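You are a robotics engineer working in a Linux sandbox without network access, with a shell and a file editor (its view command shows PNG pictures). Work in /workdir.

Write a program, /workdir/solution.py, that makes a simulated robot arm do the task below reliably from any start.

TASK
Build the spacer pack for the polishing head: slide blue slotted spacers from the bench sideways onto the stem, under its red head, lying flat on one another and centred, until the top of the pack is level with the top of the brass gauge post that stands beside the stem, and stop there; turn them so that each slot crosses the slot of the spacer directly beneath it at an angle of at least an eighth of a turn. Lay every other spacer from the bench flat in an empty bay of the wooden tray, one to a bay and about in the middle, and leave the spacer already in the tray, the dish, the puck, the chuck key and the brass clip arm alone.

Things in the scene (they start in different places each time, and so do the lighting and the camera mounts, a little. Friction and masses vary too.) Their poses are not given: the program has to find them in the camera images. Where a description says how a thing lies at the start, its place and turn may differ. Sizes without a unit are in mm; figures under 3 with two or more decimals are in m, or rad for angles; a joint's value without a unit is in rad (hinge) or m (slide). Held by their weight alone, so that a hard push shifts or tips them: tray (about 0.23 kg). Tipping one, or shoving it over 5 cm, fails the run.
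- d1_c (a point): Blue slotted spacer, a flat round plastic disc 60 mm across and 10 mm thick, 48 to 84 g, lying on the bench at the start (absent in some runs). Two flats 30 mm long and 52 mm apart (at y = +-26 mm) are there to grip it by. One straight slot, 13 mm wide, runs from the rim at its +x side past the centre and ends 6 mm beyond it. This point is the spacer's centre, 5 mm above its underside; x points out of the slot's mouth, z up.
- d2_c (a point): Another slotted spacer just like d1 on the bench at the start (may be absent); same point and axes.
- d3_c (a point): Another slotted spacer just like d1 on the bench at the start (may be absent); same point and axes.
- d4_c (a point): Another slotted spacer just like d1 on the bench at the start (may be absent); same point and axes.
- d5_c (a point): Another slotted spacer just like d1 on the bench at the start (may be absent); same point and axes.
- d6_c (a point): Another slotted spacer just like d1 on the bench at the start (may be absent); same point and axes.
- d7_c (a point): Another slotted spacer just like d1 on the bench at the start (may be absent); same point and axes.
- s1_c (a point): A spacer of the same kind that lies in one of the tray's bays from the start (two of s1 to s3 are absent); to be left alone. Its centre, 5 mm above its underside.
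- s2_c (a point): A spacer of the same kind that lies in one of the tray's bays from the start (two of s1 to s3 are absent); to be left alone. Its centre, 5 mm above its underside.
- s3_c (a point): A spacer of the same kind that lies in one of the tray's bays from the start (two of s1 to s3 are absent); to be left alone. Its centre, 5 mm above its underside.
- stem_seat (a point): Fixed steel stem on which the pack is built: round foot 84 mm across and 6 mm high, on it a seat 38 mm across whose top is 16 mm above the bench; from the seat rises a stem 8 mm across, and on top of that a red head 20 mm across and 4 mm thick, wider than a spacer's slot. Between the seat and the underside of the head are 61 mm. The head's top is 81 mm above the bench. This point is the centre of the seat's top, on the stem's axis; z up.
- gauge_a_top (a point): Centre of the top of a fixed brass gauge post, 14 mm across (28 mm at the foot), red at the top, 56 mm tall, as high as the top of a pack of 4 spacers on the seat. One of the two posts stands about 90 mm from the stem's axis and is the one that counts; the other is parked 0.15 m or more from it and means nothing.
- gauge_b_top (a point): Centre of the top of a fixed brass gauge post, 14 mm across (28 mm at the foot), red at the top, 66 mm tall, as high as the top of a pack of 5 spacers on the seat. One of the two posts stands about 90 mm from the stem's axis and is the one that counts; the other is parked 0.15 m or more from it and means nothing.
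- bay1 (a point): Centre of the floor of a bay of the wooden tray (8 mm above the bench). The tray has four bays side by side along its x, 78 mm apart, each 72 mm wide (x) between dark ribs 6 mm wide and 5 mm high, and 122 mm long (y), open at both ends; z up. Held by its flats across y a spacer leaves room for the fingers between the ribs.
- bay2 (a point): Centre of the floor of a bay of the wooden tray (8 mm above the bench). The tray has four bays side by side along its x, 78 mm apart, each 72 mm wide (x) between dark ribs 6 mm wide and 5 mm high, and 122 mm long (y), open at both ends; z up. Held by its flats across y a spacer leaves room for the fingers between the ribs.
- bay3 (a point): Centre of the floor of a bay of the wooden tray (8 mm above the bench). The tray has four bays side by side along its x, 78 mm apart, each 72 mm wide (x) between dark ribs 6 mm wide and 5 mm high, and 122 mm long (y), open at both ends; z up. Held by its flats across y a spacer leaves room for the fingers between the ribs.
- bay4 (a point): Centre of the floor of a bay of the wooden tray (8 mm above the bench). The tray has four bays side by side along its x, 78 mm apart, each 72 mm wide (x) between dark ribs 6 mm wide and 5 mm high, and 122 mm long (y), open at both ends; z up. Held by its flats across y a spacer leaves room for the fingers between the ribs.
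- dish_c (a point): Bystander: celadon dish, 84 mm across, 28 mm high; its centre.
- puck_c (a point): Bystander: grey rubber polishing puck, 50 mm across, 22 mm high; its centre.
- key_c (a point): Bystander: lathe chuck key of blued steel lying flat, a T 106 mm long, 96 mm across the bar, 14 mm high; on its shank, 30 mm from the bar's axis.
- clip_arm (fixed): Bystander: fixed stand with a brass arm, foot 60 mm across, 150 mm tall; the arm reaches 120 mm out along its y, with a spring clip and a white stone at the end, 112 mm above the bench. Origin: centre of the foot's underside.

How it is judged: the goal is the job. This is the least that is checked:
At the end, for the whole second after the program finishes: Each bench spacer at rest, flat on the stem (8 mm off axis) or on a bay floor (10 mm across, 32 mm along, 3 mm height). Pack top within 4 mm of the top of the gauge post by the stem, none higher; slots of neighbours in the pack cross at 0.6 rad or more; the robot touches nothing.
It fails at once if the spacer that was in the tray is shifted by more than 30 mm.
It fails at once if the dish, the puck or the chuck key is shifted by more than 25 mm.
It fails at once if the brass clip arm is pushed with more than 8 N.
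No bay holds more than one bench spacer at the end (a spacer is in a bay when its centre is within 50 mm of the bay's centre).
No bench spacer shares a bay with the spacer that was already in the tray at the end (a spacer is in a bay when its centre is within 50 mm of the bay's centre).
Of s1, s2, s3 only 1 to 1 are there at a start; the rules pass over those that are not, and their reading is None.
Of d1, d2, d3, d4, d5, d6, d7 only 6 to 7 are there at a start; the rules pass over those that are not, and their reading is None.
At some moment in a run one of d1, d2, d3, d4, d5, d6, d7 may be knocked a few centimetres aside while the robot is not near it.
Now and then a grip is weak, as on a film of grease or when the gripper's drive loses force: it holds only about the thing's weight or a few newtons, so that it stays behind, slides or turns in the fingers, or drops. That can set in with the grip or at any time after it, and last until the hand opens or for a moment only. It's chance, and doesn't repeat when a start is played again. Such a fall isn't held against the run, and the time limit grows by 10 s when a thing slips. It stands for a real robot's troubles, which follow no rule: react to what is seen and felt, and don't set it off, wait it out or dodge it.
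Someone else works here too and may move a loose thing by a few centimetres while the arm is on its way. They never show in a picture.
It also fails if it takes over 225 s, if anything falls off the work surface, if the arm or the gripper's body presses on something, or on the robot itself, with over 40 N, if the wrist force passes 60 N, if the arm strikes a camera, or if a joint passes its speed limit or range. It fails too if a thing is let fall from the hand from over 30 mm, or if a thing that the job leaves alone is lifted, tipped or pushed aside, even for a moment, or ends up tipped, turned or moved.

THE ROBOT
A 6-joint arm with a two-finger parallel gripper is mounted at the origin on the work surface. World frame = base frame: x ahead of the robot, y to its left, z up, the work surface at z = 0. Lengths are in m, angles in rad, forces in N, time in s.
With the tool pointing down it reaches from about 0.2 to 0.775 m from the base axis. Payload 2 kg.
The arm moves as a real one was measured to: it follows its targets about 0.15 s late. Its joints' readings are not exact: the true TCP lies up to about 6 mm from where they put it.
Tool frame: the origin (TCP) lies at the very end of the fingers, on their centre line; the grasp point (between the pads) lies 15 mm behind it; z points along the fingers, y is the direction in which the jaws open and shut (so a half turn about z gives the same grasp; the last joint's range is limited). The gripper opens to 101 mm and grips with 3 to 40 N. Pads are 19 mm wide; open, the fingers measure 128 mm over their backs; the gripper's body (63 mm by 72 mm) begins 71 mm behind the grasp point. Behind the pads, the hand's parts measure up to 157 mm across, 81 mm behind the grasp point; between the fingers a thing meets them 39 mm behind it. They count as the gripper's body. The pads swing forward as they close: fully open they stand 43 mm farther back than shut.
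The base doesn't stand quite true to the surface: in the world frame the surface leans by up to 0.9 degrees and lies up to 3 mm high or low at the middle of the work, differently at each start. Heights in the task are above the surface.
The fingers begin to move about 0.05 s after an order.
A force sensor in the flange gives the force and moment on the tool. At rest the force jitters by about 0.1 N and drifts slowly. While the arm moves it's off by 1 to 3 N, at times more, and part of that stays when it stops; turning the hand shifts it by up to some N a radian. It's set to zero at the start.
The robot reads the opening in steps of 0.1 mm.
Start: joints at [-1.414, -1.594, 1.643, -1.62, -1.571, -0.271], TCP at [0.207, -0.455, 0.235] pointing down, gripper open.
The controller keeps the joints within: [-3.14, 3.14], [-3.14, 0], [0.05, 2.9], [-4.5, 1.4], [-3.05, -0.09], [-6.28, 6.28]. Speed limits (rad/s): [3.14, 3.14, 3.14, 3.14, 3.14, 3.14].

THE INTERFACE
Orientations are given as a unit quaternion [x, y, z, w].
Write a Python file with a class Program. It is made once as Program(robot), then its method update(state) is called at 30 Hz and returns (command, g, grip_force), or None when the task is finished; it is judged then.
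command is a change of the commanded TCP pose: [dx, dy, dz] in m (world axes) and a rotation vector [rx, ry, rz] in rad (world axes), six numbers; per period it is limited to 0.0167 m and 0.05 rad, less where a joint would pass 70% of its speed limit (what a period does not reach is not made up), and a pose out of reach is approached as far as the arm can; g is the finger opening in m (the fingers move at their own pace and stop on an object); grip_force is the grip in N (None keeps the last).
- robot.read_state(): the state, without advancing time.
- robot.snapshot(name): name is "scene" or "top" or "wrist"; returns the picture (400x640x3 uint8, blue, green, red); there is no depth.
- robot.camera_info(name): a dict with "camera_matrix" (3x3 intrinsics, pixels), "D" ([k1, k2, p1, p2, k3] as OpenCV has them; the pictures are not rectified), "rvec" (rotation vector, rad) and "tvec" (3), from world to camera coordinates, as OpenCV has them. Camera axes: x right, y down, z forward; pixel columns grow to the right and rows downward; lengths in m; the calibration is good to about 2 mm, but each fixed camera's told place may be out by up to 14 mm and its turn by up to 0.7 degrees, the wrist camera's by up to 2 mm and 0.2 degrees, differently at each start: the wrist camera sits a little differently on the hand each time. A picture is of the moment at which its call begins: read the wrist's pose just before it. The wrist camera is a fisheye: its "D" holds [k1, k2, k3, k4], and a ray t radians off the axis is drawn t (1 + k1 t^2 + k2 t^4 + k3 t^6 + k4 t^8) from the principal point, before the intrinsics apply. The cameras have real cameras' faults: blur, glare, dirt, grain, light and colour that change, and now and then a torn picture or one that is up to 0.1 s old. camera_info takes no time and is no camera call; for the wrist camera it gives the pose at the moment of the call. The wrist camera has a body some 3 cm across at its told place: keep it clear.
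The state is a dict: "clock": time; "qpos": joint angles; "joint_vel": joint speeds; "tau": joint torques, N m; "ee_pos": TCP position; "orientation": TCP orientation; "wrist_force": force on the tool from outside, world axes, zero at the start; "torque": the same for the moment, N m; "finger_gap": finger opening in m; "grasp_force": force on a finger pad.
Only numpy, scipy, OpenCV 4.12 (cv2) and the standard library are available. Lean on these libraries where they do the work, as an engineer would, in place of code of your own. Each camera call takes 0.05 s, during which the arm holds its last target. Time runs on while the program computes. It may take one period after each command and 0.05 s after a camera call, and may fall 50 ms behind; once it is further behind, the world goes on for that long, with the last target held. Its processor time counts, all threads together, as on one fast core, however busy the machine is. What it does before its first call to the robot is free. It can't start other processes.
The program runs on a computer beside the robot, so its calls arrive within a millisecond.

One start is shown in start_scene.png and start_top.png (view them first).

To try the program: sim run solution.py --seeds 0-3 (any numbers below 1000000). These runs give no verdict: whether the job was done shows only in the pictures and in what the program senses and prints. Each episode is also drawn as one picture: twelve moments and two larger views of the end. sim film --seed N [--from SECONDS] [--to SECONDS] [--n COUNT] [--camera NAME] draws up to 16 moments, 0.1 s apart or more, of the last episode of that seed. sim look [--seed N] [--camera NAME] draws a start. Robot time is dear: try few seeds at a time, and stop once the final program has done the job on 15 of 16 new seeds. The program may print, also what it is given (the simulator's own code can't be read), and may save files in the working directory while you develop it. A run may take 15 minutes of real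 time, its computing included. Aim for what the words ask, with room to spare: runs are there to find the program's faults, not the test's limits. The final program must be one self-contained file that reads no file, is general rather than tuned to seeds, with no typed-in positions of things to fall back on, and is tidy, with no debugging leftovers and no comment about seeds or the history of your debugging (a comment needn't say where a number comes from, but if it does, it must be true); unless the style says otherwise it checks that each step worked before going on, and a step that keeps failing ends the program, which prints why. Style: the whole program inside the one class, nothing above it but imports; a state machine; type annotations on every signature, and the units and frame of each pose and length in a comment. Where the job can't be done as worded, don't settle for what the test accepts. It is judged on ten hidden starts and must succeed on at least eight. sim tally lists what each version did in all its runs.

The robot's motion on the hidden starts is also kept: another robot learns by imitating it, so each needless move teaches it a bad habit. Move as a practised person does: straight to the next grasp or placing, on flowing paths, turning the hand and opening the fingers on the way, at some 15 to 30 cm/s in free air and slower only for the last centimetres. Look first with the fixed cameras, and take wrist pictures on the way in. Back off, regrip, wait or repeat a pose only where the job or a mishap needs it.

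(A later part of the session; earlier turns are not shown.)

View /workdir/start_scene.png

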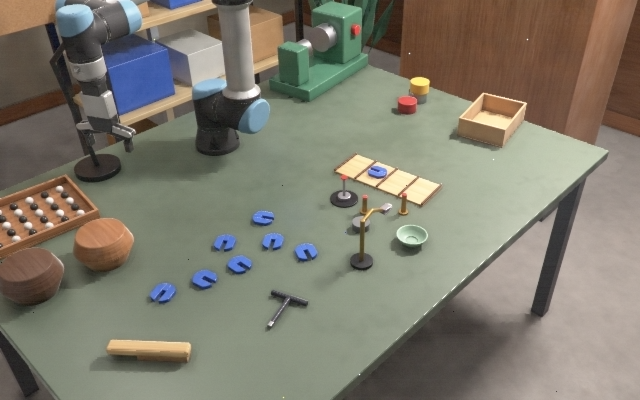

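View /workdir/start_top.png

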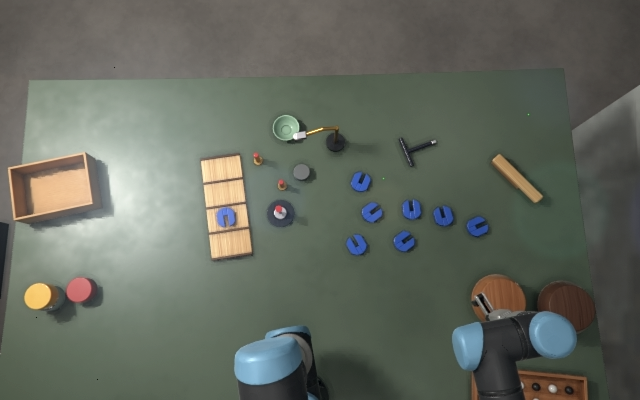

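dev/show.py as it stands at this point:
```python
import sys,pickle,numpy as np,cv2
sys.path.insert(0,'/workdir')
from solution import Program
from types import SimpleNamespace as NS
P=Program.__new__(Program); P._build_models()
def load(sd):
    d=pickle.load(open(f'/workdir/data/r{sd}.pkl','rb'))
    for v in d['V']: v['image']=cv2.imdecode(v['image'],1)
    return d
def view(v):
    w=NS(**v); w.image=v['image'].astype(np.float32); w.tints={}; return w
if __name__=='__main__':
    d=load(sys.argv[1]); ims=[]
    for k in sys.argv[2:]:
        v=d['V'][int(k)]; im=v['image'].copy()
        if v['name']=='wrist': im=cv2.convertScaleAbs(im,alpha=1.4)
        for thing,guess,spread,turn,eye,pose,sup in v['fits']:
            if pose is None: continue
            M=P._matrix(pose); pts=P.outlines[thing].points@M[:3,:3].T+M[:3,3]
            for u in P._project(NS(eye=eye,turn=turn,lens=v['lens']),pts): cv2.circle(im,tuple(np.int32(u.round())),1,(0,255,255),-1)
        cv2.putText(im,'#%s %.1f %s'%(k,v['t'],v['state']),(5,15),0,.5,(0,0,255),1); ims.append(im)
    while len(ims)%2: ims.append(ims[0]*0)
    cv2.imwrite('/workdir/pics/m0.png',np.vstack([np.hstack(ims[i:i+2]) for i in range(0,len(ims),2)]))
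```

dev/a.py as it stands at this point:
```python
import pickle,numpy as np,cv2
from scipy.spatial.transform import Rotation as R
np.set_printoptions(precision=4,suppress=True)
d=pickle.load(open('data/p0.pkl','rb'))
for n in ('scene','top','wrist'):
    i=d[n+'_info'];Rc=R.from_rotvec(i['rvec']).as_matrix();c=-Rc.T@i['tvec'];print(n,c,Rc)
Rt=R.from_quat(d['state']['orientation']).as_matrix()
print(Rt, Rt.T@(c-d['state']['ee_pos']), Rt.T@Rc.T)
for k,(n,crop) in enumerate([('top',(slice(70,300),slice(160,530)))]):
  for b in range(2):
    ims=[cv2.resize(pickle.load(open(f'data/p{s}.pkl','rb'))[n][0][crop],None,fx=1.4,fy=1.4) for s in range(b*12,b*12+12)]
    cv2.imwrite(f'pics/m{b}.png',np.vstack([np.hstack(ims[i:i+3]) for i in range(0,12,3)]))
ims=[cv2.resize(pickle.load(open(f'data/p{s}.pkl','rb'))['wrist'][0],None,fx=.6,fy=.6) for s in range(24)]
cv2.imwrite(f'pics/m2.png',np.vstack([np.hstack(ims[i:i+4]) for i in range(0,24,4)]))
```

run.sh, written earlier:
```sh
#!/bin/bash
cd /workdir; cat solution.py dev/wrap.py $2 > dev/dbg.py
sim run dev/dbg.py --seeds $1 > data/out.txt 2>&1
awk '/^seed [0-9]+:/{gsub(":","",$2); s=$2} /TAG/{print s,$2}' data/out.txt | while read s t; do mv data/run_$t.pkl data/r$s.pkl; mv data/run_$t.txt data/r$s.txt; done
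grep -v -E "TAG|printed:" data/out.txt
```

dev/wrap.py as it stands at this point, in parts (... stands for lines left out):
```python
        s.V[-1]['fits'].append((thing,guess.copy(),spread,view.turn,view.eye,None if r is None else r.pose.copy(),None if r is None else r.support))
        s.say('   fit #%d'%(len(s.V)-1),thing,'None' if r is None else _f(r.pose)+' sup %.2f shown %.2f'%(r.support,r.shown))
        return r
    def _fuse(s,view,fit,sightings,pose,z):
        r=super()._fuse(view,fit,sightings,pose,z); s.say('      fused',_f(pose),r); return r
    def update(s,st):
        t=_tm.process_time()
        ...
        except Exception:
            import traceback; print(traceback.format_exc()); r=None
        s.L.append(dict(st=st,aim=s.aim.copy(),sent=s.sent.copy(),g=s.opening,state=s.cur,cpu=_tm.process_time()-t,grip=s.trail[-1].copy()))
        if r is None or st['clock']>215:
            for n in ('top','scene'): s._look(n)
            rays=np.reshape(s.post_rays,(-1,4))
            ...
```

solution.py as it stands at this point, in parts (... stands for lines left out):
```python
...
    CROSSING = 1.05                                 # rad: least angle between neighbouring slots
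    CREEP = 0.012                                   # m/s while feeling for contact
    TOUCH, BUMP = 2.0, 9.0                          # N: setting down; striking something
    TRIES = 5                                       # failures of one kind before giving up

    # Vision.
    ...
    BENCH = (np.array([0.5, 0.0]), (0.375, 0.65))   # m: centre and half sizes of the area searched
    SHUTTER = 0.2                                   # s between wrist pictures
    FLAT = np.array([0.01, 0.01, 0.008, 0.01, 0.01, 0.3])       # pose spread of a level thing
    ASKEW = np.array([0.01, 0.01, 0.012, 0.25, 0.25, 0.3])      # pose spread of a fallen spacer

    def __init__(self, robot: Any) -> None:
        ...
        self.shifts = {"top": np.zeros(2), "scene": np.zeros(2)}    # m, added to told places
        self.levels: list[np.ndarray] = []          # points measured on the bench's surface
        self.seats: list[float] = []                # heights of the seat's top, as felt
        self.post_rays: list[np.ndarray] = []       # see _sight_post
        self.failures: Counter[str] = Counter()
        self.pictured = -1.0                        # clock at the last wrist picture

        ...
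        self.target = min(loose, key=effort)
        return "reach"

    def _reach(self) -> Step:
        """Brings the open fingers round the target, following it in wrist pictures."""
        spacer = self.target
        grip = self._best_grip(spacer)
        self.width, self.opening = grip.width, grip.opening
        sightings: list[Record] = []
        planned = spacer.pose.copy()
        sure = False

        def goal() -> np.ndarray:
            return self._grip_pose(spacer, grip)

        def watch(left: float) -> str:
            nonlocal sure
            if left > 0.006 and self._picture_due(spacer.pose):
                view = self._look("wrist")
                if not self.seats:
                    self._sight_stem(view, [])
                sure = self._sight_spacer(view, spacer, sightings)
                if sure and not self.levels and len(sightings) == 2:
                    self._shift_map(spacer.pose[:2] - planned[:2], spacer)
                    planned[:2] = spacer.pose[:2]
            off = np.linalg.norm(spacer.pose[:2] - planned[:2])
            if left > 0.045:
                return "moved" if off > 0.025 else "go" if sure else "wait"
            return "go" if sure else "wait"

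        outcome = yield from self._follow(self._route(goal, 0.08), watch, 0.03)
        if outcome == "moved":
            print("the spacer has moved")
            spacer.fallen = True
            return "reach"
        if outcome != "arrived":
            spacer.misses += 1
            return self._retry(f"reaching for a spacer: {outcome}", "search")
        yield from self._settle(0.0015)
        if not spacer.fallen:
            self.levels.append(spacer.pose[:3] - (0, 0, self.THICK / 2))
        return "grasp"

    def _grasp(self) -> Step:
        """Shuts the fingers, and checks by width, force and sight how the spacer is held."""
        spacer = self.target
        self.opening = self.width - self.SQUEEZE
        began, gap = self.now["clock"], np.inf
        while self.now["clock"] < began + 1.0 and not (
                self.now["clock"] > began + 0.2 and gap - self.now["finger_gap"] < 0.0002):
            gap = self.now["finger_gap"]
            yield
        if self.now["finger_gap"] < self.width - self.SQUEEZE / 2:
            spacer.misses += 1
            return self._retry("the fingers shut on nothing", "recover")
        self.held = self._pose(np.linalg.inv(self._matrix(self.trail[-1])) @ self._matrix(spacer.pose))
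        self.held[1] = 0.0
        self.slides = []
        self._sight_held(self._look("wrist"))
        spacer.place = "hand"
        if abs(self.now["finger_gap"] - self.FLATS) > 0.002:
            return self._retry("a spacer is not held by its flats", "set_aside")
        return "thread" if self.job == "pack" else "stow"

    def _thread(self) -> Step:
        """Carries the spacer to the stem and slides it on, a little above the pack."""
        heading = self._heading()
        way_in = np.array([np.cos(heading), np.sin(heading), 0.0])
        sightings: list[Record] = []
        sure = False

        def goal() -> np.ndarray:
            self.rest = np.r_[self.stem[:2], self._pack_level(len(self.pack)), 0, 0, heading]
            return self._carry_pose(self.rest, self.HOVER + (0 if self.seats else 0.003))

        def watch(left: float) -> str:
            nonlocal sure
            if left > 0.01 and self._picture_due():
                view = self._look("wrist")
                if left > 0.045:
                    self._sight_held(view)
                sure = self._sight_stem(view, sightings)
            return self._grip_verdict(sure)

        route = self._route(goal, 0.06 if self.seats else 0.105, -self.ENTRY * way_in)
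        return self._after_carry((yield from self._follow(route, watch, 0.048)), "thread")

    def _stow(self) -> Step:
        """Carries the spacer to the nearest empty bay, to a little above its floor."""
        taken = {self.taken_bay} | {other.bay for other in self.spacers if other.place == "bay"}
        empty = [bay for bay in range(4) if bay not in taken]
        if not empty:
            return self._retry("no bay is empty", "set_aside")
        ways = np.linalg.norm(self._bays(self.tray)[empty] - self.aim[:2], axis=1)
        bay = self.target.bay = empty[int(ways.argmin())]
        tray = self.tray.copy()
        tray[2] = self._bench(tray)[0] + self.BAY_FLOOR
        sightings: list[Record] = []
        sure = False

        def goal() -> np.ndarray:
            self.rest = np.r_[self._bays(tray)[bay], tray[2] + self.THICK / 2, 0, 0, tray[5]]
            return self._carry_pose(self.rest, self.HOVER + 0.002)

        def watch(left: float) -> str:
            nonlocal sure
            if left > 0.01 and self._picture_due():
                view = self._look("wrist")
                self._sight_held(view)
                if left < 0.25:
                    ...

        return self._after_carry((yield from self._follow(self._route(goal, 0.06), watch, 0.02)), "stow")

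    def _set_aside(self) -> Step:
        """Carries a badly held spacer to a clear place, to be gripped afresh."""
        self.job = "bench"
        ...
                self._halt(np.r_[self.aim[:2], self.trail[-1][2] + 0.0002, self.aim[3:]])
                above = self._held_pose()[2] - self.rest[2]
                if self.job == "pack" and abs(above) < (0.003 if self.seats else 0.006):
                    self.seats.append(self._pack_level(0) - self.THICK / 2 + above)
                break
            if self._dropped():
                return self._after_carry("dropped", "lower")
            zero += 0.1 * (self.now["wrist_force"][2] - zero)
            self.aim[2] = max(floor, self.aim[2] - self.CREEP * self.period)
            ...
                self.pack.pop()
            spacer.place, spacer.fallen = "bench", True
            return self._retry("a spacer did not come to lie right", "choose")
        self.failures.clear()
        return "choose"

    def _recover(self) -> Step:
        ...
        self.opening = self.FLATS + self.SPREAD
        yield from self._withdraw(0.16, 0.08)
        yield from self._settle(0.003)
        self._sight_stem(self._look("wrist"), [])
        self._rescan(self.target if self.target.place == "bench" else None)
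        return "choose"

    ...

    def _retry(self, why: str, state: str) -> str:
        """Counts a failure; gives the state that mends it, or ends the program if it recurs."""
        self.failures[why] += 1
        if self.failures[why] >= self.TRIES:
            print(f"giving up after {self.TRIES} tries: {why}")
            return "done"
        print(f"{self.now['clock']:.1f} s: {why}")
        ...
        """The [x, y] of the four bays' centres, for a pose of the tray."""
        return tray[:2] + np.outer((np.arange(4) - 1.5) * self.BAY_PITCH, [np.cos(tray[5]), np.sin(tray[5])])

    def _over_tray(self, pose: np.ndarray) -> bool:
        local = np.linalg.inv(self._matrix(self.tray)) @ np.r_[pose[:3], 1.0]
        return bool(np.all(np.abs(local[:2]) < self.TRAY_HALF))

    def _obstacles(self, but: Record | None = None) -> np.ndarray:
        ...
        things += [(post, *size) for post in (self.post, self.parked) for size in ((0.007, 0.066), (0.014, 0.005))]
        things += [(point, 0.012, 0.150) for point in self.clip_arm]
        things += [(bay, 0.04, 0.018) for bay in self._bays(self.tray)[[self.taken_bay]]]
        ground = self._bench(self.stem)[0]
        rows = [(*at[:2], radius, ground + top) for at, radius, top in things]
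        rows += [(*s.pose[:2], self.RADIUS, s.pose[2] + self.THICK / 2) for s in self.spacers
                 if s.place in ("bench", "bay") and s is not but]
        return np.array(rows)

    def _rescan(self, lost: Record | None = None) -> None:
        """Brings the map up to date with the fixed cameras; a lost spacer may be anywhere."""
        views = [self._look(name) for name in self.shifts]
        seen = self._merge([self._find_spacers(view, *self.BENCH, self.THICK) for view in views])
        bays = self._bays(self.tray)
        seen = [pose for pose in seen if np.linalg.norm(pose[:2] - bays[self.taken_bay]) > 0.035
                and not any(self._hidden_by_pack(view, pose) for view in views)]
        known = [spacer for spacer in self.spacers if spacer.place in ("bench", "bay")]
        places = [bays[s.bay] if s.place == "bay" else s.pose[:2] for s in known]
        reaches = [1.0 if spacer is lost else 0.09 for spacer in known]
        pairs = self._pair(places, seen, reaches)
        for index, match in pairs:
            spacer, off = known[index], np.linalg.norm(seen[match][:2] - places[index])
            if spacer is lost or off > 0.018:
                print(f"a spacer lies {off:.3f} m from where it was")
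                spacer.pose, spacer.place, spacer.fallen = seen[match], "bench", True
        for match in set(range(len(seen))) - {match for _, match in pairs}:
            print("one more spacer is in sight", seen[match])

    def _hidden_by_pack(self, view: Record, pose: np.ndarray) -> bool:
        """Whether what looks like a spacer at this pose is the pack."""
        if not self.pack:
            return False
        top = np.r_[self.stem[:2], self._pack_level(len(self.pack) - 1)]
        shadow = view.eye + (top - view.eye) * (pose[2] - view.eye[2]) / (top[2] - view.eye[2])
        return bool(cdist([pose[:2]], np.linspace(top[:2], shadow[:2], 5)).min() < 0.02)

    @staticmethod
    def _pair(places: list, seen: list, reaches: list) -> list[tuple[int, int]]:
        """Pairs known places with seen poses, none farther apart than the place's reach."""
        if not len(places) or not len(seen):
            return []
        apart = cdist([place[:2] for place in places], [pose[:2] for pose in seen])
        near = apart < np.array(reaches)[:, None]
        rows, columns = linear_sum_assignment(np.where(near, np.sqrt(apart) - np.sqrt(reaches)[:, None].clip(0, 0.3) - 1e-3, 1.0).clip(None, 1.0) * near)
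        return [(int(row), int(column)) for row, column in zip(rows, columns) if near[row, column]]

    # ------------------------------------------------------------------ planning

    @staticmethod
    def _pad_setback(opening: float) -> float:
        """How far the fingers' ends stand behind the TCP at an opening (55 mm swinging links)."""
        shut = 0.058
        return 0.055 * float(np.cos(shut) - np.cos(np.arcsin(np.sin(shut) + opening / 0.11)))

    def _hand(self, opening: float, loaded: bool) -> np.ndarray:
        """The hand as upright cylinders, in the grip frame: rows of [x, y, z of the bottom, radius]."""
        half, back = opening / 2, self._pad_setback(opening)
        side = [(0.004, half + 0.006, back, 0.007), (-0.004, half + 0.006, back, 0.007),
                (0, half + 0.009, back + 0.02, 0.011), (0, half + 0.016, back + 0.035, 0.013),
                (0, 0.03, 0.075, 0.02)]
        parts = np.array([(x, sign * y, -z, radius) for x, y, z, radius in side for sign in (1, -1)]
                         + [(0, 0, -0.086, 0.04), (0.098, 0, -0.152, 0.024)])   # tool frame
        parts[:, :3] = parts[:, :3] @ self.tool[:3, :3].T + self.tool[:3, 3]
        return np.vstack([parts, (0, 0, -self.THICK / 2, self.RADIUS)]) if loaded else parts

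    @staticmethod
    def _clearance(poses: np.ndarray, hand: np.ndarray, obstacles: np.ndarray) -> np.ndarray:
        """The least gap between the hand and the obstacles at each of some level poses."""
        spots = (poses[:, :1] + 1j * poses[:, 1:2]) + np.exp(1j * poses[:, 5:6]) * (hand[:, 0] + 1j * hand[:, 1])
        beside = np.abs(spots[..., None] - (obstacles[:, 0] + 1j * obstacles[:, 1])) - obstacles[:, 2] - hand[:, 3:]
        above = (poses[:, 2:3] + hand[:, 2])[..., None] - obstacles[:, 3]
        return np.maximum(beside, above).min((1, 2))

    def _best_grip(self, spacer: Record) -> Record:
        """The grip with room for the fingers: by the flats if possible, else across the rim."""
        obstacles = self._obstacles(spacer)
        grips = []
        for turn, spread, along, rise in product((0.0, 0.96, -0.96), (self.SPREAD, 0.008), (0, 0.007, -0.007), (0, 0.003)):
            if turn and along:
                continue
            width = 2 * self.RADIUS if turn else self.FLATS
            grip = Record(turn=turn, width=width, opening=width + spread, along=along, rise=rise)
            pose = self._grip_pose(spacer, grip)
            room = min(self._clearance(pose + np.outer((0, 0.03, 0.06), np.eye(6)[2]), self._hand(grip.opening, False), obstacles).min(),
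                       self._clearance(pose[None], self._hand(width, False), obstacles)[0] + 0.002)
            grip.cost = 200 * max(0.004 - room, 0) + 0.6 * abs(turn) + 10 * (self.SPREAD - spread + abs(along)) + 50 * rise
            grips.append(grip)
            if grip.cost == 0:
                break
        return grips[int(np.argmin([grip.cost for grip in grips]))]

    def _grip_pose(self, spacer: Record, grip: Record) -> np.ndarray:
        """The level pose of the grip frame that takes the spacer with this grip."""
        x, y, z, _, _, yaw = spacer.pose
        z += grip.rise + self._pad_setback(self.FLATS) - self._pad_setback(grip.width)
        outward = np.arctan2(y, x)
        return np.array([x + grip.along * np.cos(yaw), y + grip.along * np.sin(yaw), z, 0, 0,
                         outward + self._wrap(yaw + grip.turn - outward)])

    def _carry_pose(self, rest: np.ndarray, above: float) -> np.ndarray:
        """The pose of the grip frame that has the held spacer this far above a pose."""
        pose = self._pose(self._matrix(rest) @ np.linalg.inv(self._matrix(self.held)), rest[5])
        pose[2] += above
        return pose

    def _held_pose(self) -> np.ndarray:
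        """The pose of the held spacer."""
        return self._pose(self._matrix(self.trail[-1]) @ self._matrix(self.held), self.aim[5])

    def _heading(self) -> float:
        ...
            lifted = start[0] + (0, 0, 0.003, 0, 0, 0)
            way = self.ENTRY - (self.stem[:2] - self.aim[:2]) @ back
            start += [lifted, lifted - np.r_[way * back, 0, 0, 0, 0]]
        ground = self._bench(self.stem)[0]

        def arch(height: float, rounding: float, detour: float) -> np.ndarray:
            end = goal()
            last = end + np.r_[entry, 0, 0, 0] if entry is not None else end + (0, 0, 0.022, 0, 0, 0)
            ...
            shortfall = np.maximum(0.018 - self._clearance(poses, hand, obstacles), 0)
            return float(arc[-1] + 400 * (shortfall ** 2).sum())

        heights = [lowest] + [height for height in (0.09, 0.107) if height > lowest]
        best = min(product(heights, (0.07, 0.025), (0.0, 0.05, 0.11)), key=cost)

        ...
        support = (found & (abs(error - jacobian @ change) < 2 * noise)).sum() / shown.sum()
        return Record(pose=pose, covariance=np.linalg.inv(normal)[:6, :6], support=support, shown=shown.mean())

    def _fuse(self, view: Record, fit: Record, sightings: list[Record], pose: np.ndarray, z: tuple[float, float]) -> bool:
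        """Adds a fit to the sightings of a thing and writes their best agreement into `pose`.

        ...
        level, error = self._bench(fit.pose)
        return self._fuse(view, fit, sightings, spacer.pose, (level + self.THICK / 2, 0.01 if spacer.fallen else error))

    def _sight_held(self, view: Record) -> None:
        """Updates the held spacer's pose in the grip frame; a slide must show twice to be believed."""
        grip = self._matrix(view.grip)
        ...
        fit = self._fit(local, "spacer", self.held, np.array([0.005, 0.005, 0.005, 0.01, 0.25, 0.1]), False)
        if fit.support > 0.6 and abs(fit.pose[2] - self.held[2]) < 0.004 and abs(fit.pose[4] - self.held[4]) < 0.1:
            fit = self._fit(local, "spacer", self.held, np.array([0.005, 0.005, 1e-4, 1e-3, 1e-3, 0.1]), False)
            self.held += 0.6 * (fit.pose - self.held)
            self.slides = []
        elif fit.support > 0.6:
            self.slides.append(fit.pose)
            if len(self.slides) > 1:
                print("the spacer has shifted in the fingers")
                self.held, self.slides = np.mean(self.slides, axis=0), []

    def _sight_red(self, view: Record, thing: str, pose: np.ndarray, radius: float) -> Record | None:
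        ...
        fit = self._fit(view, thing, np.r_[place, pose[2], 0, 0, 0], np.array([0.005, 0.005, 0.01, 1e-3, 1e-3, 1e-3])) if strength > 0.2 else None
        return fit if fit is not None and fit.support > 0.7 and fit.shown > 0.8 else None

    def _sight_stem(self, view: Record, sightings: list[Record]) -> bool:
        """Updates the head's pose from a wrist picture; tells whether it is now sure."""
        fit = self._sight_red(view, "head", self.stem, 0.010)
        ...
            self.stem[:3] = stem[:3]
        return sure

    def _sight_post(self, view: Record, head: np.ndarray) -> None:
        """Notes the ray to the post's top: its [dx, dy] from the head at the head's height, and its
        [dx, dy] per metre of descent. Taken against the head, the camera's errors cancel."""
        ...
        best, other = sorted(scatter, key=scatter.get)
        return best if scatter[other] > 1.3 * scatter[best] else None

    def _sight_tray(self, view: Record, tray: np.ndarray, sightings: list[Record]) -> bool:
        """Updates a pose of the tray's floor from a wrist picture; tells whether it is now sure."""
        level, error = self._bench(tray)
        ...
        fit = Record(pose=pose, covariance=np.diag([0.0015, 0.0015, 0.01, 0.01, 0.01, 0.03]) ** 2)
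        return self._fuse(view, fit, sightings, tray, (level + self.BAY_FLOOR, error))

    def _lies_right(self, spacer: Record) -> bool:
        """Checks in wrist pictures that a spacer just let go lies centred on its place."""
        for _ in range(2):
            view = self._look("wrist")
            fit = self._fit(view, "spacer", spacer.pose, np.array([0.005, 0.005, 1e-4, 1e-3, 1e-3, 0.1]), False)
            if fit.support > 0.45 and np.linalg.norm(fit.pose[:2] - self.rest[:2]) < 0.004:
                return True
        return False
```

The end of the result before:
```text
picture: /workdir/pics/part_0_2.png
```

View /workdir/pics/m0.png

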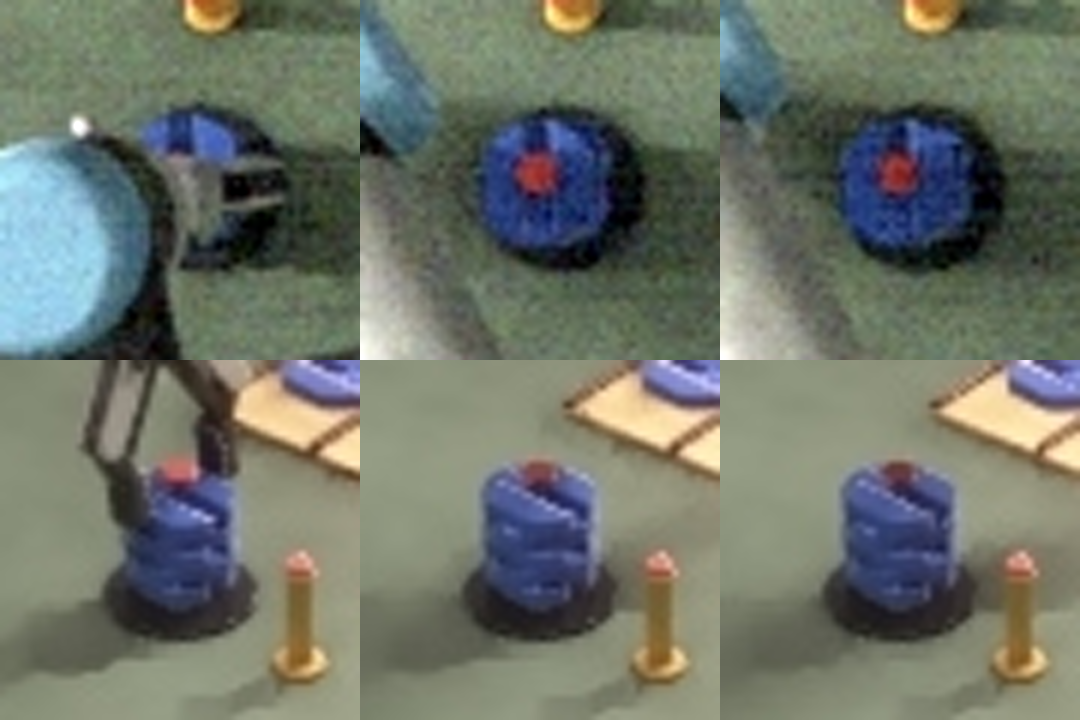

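```bash
cd /workdir; cat > dev/h.py <<'E'
from show import *
np.set_printoptions(precision=0,suppress=True,linewidth=200)
for sd in (2,3):
    d=load(sd); T=np.array([l['st']['clock'] for l in d['L']]); G=np.array([l['grip'] for l in d['L']]); out=[]
    V=d['V']; i=0
    while i<len(V):
        j=i
        while j<len(V) and V[j]['state']==V[i]['state']: j+=1
        if V[i]['state']=='reach' and V[i]['t']<50:
            fs=[(v,f[5]) for v in V[i:j] for f in v['fits'] if f[0]=='spacer' and f[5] is not None and f[6]>.6]
            if len(fs)>4:
                ref=np.median([p for v,p in fs[-4:]],axis=0)
                for v,p in fs:
                    ray=ref[:3]-v['eye']; ray/=np.linalg.norm(ray); Pj=np.eye(3)-np.outer(ray,ray)
                    vel=Pj@(v['pace'][:3]+np.cross(v['pace'][3:],ref[:3]-v['grip'][:3])); e=Pj@(p-ref)[:3]
                    if np.linalg.norm(vel)>.05: out.append(1e3*(e@vel)/(vel@vel))
        i=j
    print(sd,np.sort(out))
E
python3 dev/h.py
```

```text
2 [-9. -7. -6. -5. -3. -3. -2. -2. -2. -2. -1. -1. -1. -1. -1. -1.  0.  0.  0.  1.  1.  1.  1.  1.  2.  2.  2.  2.  4.  6.  9. 34. 39.]
3 [-8. -8. -7. -7. -7. -6. -6. -6. -5. -4. -4. -3. -3. -2. -2. -2. -1. -1. -0. -0.  0.  0.  1.  2.  2.  3.  3.  3.  8. 10. 17. 23. 33.]
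```

```bash
cd /workdir; python3 - <<'E'
exec(open('dev/ed.py').read())

rep('''    TRIES = 5                                       # failures of one kind before giving up''',
    '''    TRIES = 5                                       # failures of one kind with one spacer''')
rep("self.failures: Counter[str] = Counter()","self.failures: Counter[tuple] = Counter()")
rep("0.012, 0.25, 0.25, 0.3])      # pose","0.012, 0.15, 0.15, 0.3])      # pose")
rep('''        self.post_rays: list''','''        self.head = self._new_track()               # sightings of the stem's head
        self.post_rays: list''')

between("    def _reach(self) -> Step:","    def _set_aside(self)",'''    def _reach(self) -> Step:
        """Brings the open fingers round the target, following it in wrist pictures."""
        spacer, track = self.target, self._new_track()
        grip = self._best_grip(spacer)
        self.width, self.opening = grip.width, grip.opening
        self.head = self._new_track()

        def goal() -> np.ndarray:
            return self._grip_pose(spacer, grip)

        def watch(left: float) -> str:
            if left > 0.004 and self._picture_due(spacer.pose):
                view, before = self._look("wrist"), spacer.pose.copy()
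                self._sight_stem(view)
                self._sight_spacer(view, spacer, track)
                jump = spacer.pose[:2] - before[:2]
                if not self.levels and not self.anchored and track.sightings:
                    self.anchored = True
                    self._shift_map(jump, spacer)
                elif np.linalg.norm(jump) > (0.005 if left < 0.05 else 0.012):
                    if left < 0.05 or self._best_grip(spacer).kind != grip.kind:
                        return "moved"
            return "go" if self._sure(track, 0.7) else "wait"

        outcome = yield from self._follow(self._route(goal, 0.08), watch, 0.025)
        if outcome == "moved":
            return self._retry("the spacer has moved", "reach")
        if outcome != "arrived":
            spacer.misses += 1
            return self._retry(f"reaching for a spacer: {outcome}", "search")
        yield from self._settle(0.0015)
        if not spacer.fallen:
            self.levels.append(spacer.pose[:3] - (0, 0, self.THICK / 2))
        return "grasp"

    def _grasp(self) -> Step:
        """Shuts the fingers, and checks by width and by sight how the spacer is held."""
        spacer = self.target
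        self.opening = self.width - self.SQUEEZE
        began, gap, zero = self.now["clock"], np.inf, self.force_zero[2]
        while self.now["clock"] < began + (0.2 if gap - self.now["finger_gap"] < 0.0002 else 1.0):
            gap = self.now["finger_gap"]
            if self.now["wrist_force"][2] - zero > self.BUMP:       # the pads swing onto the bench
                self._halt(self.aim + 0.0004 * self.UP)
            yield
        if self.now["finger_gap"] < self.width - self.SQUEEZE / 2:
            spacer.misses += 1
            return self._retry("the fingers shut on nothing", "recover")
        self.held = self._pose(np.linalg.inv(self._matrix(self.trail[-1])) @ self._matrix(spacer.pose))
        self.held[[1, 3]] = 0.0
        self.held[4] *= abs(self.held[4]) > 0.08
        self.slides = []
        spacer.place = "hand"
        if self.now["finger_gap"] > self.FLATS + 0.002:
            return self._retry("a spacer is not held by its flats", "set_aside")
        self._sight_held(self._look("wrist"))
        return "thread" if self.job == "pack" else "stow"

    def _thread(self) -> Step:
        """Carries the spacer to the stem and slides it on, a little above the pack."""
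        heading = self._heading()
        way_in = np.array([np.cos(heading), np.sin(heading), 0.0])
        self.head = self._new_track()

        def goal() -> np.ndarray:
            self.rest = np.r_[self.stem[:2], self._pack_level(len(self.pack)), 0, 0, heading]
            return self._carry_pose(self.rest, self.HOVER + (0 if self.seats else 0.002))

        def watch(left: float) -> str:
            if 0.01 < left < 0.3 and self._picture_due():
                view = self._look("wrist")
                if left > 0.045:
                    self._sight_held(view)
                self._sight_stem(view)
            return self._grip_verdict(self._sure(self.head, 0.7) or left < 0.04)

        route = self._route(goal, 0.06 if self.seats else 0.105, -self.ENTRY * way_in)
        return self._after_carry((yield from self._follow(route, watch, 0.048)), "thread")

    def _stow(self) -> Step:
        """Carries the spacer to the nearest empty bay, to a little above its floor."""
        taken = {self.taken_bay} | {other.bay for other in self.spacers if other.place == "bay"}
        empty = [bay for bay in range(4) if bay not in taken]
        if not empty:
            return self._retry("no bay is empty", "set_aside")
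        ways = np.linalg.norm(self._bays(self.tray)[empty] - self.aim[:2], axis=1)
        bay = self.target.bay = empty[int(ways.argmin())]
        self.tray[2] = self._bench(self._bays(self.tray)[bay])[0] + self.BAY_FLOOR
        floor, track = self.tray[2], self._new_track()

        def goal() -> np.ndarray:
            self.rest = np.r_[self._bays(self.tray)[bay], floor + self.THICK / 2, 0, 0, self.tray[5]]
            return self._carry_pose(self.rest, self.HOVER + 0.002)

        def watch(left: float) -> str:
            if 0.01 < left < 0.25 and self._picture_due():
                view = self._look("wrist")
                self._sight_held(view)
                self._sight_tray(view, floor, track)
            return self._grip_verdict(self._sure(track, 2.0))

        route = self._route(goal, 0.07)
        return self._after_carry((yield from self._follow(route, watch, 0.02)), "stow")

''')
rep('''        self.failures: Counter''','''        self.anchored = False                       # whether the wrist camera has set the map right
        self.failures: Counter''')
rep("if not self.levels and not self.anchored and track.sightings:","if not self.anchored and track.sightings:")
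rep('''    # Hand.
''','''    UP = np.array([0.0, 0.0, 1.0, 0.0, 0.0, 0.0])   # one metre upward, as a change of pose

    # Hand.
''')
rep('''                    self.seats.append(self._pack_level(0) - self.THICK / 2 + above)
''','''                    self.seats.append(self._pack_level(0) - self.THICK / 2 + above)
                if self.job == "bay" and abs(above) < 0.006:
                    self.levels.append(self._held_pose()[:3] - (0, 0, self.THICK / 2 + self.BAY_FLOOR))
''')
rep('''        self.failures.clear()
''','')
between('''        self.failures[why] += 1''','''            print(f"giving up''','''        self.failures[why, id(self.target)] += 1
        if self.failures[why, id(self.target)] >= self.TRIES:
''')
rep('''        self._sight_stem(self._look("wrist"), [])
''','''        self._sight_stem(self._look("wrist"))
''')

between("    def _rescan(self","    def _hidden_by_pack",'''    def _rescan(self, lost: Record | None = None) -> None:
        """Brings the map up to date with the fixed cameras; a lost spacer may be anywhere."""
        views = [self._look(name) for name in self.shifts]
        found = [self._lying_spacers(view) for view in views]
        seen = self._merge(found)
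        known = [spacer for spacer in self.spacers if spacer.place in ("bench", "bay")]
        pairs = self._pair([spacer.pose for spacer in known], seen, [1.0 if s is lost else 0.12 for s in known])
        for index, match in pairs.items():
            spacer = known[index]
            if spacer is lost or np.linalg.norm(seen[match][:2] - spacer.pose[:2]) > 0.018:
                print(f"a spacer lies {np.linalg.norm(seen[match][:2] - spacer.pose[:2]):.3f} m from where it was")
                spacer.fallen |= spacer.place == "bay"
                spacer.pose, spacer.place = seen[match], "bench"
        for match in set(range(len(seen))) - set(pairs.values()):
            if all(len(rows) and cdist([seen[match][:2]], rows[:, :2]).min() < 0.03 for rows in found):
                print("one more spacer has come into sight")
                self.spacers.append(self._new_spacer(seen[match]))

    def _lying_spacers(self, view: Record) -> np.ndarray:
        """Poses of the spacers a fixed camera shows, but for the pack and the tray's own spacer.

        Those in the tray are placed against the tray in the same picture, which cancels the
        camera's errors there.
        """
        poses, tray = [], None
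        for pose in self._find_spacers(view, *self.BENCH, self.THICK):
            if self._over_tray(pose, 0.02):
                if tray is None:
                    tray, match = self._find_tray([view], self.tray, (0.21, 0.16), self.tray[5:], 0.0, 2.0)
                pose[:2] += (view.eye[:2] - pose[:2]) * self.BAY_FLOOR / view.eye[2] + self.tray[:2] - tray[:2]
                pose[2] += self.BAY_FLOOR
                if match < 0.6 or np.linalg.norm(tray[:2] - self.tray[:2]) > 0.04 or \\
                        np.linalg.norm(pose[:2] - self._bays(self.tray)[self.taken_bay]) < 0.035:
                    continue
            if not self._hidden_by_pack(view, pose):
                poses.append(pose + self._bench(pose)[0] * self.UP)
        return np.reshape(poses, (-1, 6))

''')
rep('''    def _over_tray(self, pose: np.ndarray) -> bool:''','''    def _over_tray(self, pose: np.ndarray, margin: float = 0.0) -> bool:''')
rep("np.abs(local[:2]) < self.TRAY_HALF","np.abs(local[:2]) - margin < self.TRAY_HALF")
between("    def _pair(","    # ------------------------------------------------------------------ planning",'''    def _pair(places: list, seen: list, reaches: list) -> dict[int, int]:
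        """Pairs known places with seen poses by index, none farther apart than the place's reach."""
        if not len(places) or not len(seen):
            return {}
        apart = cdist([place[:2] for place in places], [pose[:2] for pose in seen])
        gain = (apart < np.array(reaches)[:, None]) / (apart + 0.01)
        return {int(row): int(column) for row, column in zip(*linear_sum_assignment(-gain)) if gain[row, column]}

''')
rep("grip = Record(turn=turn,","grip = Record(kind=len(grips), turn=turn,")
rep("pose + np.outer((0, 0.03, 0.06), np.eye(6)[2])","pose + np.outer((0, 0.03, 0.06), self.UP)")
rep('''        ground = self._bench(self.stem)[0]

        def arch''','''        ground = self._bench(self.stem)[0]
        lowest = min(lowest, 0.03 + np.linalg.norm(goal()[:2] - self.aim[:2]))

        def arch''')
rep("[height for height in (0.09, 0.107) if height > lowest]","[height for height in (0.06, 0.09, 0.107) if height > lowest]")

between("    def _fuse(self","    def _sight_held",'''    @staticmethod
    def _new_track() -> Record:
        """Sightings of one thing, and the clock at which the latest agreed with earlier ones."""
        return Record(sightings=[], agreed=-np.inf)

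    def _sure(self, track: Record, within: float) -> bool:
        return self.now["clock"] - track.agreed < within

    def _fuse(self, view: Record, fit: Record, track: Record, pose: np.ndarray, z: tuple[float, float]) -> None:
        """Adds a fit to a thing's track and writes the pose that best explains it into `pose`.

        `z` is the thing's expected world z and its spread. Each sighting is taken to be timely,
        from a late picture, or wrong; recent ones count more, so a thing that moves is followed.
        """
        ray = fit.pose[:3] - view.eye
        fit.covariance = fit.covariance + np.diag([0.0003] * 3 + [0.04, 0.04, 0.015]) ** 2
        fit.covariance[:3, :3] += np.outer(ray, ray) * self.RANGE_ERROR ** 2
        fit.pose[5] = pose[5] + self._wrap(fit.pose[5] - pose[5])
        fit.grip = view.grip
        fit.pace = np.r_[view.pace[:3] + np.cross(view.pace[3:], fit.pose[:3] - view.grip[:3]), view.pace[3:]]
        track.sightings = track.sightings[-self.MEMORY:] + [fit]

        poses, covariances = [], []                 # by sighting, then timely or late
        for each in track.sightings:
            drift = 0.0015 * abs(each.grip[5] - view.grip[5]) + 0.006 * np.linalg.norm(each.grip[:3] - view.grip[:3])
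            base = each.covariance + np.diag([drift ** 2] * 3 + [0] * 3)
            poses.append([each.pose, each.pose - 0.045 * each.pace])
            covariances.append([base + np.outer(each.pace, each.pace) * spread ** 2 for spread in (0.005, 0.03)])
        poses, weights = np.array(poses), np.linalg.inv(covariances)
        odds = np.sqrt(np.linalg.det(weights))
        odds *= (1.0, 0.15) / odds[:, :1]
        prior = np.diag(self.UP / z[1] ** 2)
        best = (-np.inf, pose, None)
        for seed in np.eye(len(poses))[-3:]:
            trust = np.outer(seed, (1.0, 0.0))
            for _ in range(4):
                covariance = np.linalg.inv(np.einsum("nk,nkij->ij", trust, weights) + prior)
                mean = covariance @ (np.einsum("nk,nkij,nkj->i", trust, weights, poses) + prior[2] * z[0])
                misfit = np.einsum("nki,nkij,nkj->nk", poses - mean, np.linalg.inv(covariances + covariance), poses - mean)
                likely = odds * np.exp(-misfit / 2)
                trust = likely / (likely.sum(1, keepdims=True) + 1e-4) + 1e-6 * np.outer(seed, (1.0, 0.0))
            vote = np.log(likely.sum(1) + 1e-4) @ 0.6 ** np.arange(len(poses))[::-1]
            if vote > best[0]:
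                best = (vote, mean, trust.sum(1) > 0.5)
        pose[:] = best[1]
        track.agreed = self.pictured if best[2][-1] and best[2].sum() > 1 else -np.inf

    def _sight_spacer(self, view: Record, spacer: Record, track: Record) -> None:
        """Updates a lying spacer's pose from a wrist picture."""
        seen = [pose for pose in self._find_spacers(view, spacer.pose, (0.12, 0.12), spacer.pose[2] + self.THICK / 2, 0.7)
                if not self._hidden_by_pack(view, pose)]
        places = [spacer.pose, self._bays(self.tray)[self.taken_bay]]
        places += [other.pose for other in self.spacers if other.place in ("bench", "bay") and other is not spacer]
        match = self._pair(places, seen, [0.09] * len(places)).get(0)
        guess = spacer.pose * (1, 1, 1, 0, 0, 1) if match is None else seen[match]
        fit = self._fit(view, "spacer", guess, self.ASKEW if spacer.fallen else self.FLAT)
        if fit is not None and fit.support > 0.65 and fit.shown > 0.6:
            level, error = self._bench(fit.pose)
            self._fuse(view, fit, track, spacer.pose, (level + self.THICK / 2, 0.01 if spacer.fallen else error))

''')
rep('''    FLAT = np''','''    RANGE_ERROR = 0.01                              # share by which a fit misjudges the distance
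    MEMORY = 7                                      # earlier sightings kept of a thing
    FLAT = np''')
rep("self.held += 0.6 * (fit.pose - self.held)","self.held += 0.6 * (fit.pose - self.held) * (1, 1, 0, 0, 0, 1)")
rep("self.held, self.slides = np.mean(self.slides, axis=0), []","self.held, self.slides = np.mean(self.slides, axis=0) * (1, 1, 1, 0, 1, 1), []\n                self.held[4] *= abs(self.held[4]) > 0.08")
between("    def _sight_stem(","    def _sight_post",'''    def _sight_stem(self, view: Record) -> None:
        """Updates the head's pose from a wrist picture; until a spacer is on, the map goes with it."""
        fit = self._sight_red(view, "head", self.stem, 0.010)
        if fit is None:
            return
        self._sight_post(view, fit.pose)
        level, error = self._bench(self.stem)
        z = (np.median(self.seats) - self.SEAT + self.HEAD, 0.0005) if self.seats else (level + self.HEAD, error)
        stem = self.stem.copy()
        self._fuse(view, fit, self.head, stem, z)
        if self._sure(self.head, 0.1) and self.held is not None:
            if not self.pack:
                self._shift_map(stem[:2] - self.stem[:2])
            self.stem[:3] = stem[:3]

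''')
between("    def _sight_tray(","    def _lies_right",'''    def _sight_tray(self, view: Record, floor: float, track: Record) -> None:
        """Updates the tray's pose from a wrist picture, given the world z of its floor."""
        yaws = self.tray[5] + np.array([-0.05, 0, 0.05])
        pose, match = self._find_tray([view], self.tray, (0.21, 0.16), yaws, floor - self.BAY_FLOOR, 2.0)
        if match > 0.35:
            fit = Record(pose=pose, covariance=np.diag([0.0015, 0.0015, 0.01, 0.01, 0.01, 0.03]) ** 2)
            self._fuse(view, fit, track, self.tray, (floor, 0.0005))

''')
rep('''            fit = self._fit(view, "spacer", spacer.pose, np.array([0.005, 0.005, 1e-4, 1e-3, 1e-3, 0.1]), False)
''','''            fit = self._fit(view, "spacer", spacer.pose, np.array([0.005, 0.005, 0.002, 1e-3, 1e-3, 0.1]), False)
''')
save()
w=open('dev/wrap.py').read()
w=w.replace("""    def _fuse(s,view,fit,sightings,pose,z):
        r=super()._fuse(view,fit,sightings,pose,z); s.say('      fused',_f(pose),r); return r""","""    def _fuse(s,view,fit,track,pose,z):
        super()._fuse(view,fit,track,pose,z); s.say('      fused',_f(pose),s._sure(track,.1),'zprior %.1f %.1f'%(z[0]*1e3,z[1]*1e3))
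    def _find_tray(s,views,*a):
        r=super()._find_tray(views,*a); s.say('   tray',views[0].name,_f(r[0]),'%.2f'%r[1]); return r""").replace("st['clock']>215","st['clock']>130")
open('dev/wrap.py','w').write(w)
E
dev/run.sh 0,2,3,11
```

```text
seed 0: ran (95.45 s, 0.82 s of it while the program computed)
  peaks (forces smoothed over 0.04 s; joint_speed as a share of its limit): {'wrist_N': 14.4, 'joint_speed': 0.43}; upsets: ['d2 knocked at 39.6 s']
    4.2 s: the fingers shut on nothing
    a spacer lies 0.007 m from where it was
    7.2 s: a spacer slipped out of the fingers
    a spacer lies 0.005 m from where it was
    the spacer has shifted in the fingers
    the spacer has shifted in the fingers
    the spacer has shifted in the fingers
    30.4 s: a spacer slipped out of the fingers
    a spacer lies 0.003 m from where it was
    the spacer has shifted in the fingers
    39.9 s: a spacer slipped out of the fingers
    a spacer lies 0.062 m from where it was
    a spacer lies 0.008 m from where it was
    the spacer has shifted in the fingers
    53.5 s: carrying a spacer: askew
    the spacer has shifted in the fingers
    61.3 s: carrying a spacer: askew
    the spacer has shifted in the fingers
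    69.2 s: carrying a spacer: askew
    the spacer has shifted in the fingers
    77.2 s: carrying a spacer: askew
    the spacer has shifted in the fingers
    the spacer has shifted in the fingers
    86.4 s: carrying a spacer: not seen clearly
    88.2 s: carrying a spacer: not seen clearly
    90.0 s: carrying a spacer: not seen clearly
    91.8 s: carrying a spacer: not seen clearly
    giving up after 5 tries: carrying a spacer: not seen clearly
    post rays 8 spread 0.36 h=64.1 5
    seats [22.4 19.8 21.6 22.2] levels [10.   9.3  7.2  8.2  9.1  6.7  6.8  7.5  7.2  7.2  7.3]
seed 2: ran (77.94 s, 0.62 s of it while the program computed)
  peaks (forces smoothed over 0.04 s; joint_speed as a share of its limit): {'wrist_N': 14.38, 'joint_speed': 0.49}; upsets: ['d1 was moved 19 mm at 2.2 s', 'd7 knocked at 44.1 s']
    a spacer lies 0.019 m from where it was
    a spacer lies 0.029 m from where it was
    51.0 s: a spacer is out of place
    a spacer lies 0.030 m from where it was
    56.7 s: a spacer is out of place
    a spacer lies 0.030 m from where it was
    62.2 s: a spacer is out of place
    a spacer lies 0.028 m from where it was
    67.2 s: a spacer is out of place
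    70.1 s: a spacer slipped out of the fingers
    a spacer lies 0.029 m from where it was
    70.9 s: the spacer has moved
    a spacer lies 0.029 m from where it was
    giving up after 5 tries: a spacer is out of place
    post rays 15 spread 0.50 h=66.3 5
    seats [19.8 20.3 20.4 20.5 19.8] levels [-1.3  1.2  3.2  0.5 -0.7 -2.2  6.6  6.1  5.6  9.5  5.1]
seed 3: ran (54.06 s, 0.68 s of it while the program computed)
  peaks (forces smoothed over 0.04 s; joint_speed as a share of its limit): {'wrist_N': 11.16, 'joint_speed': 0.42}; upsets: ['d1 was moved 25 mm at 2.6 s', 'd7 knocked at 27.6 s']
    a spacer lies 0.024 m from where it was
    a spacer lies 0.070 m from where it was
    32.7 s: a spacer slipped out of the fingers
    a spacer lies 0.006 m from where it was
    33.1 s: the spacer has moved
    36.1 s: a spacer slipped out of the fingers
    a spacer lies 0.011 m from where it was
    done: 4 on the stem, 2 in the tray
    post rays 17 spread 0.51 h=56.7 4
    seats [14.7 12.4 13.7 15.2] levels [-4.1 -3.9 -0.4 -0.6 -2.4 -0.1  0.1  2.5]
seed 11: ran (65.38 s, 0.59 s of it while the program computed)
  peaks (forces smoothed over 0.04 s; joint_speed as a share of its limit): {'wrist_N': 12.19, 'joint_speed': 0.48}; upsets: ['d5 knocked at 19.2 s']
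    a spacer lies 0.050 m from where it was
    done: 4 on the stem, 3 in the tray
    post rays 9 spread 0.31 h=58.5 4
    seats [12.4 13.8 14.9 14.7] levels [-2.2 -0.9  2.   2.8  2.2 -2.4  0.7 -3.5  2.6 -1.2]
seed 0 drawn, picture: /workdir/pics/film_34_0.png
seed 2 drawn, picture: /workdir/pics/film_34_2.png
seed 3 drawn, picture: /workdir/pics/film_34_3.png
seed 11 drawn, picture: /workdir/pics/film_34_11.png
4 run
```

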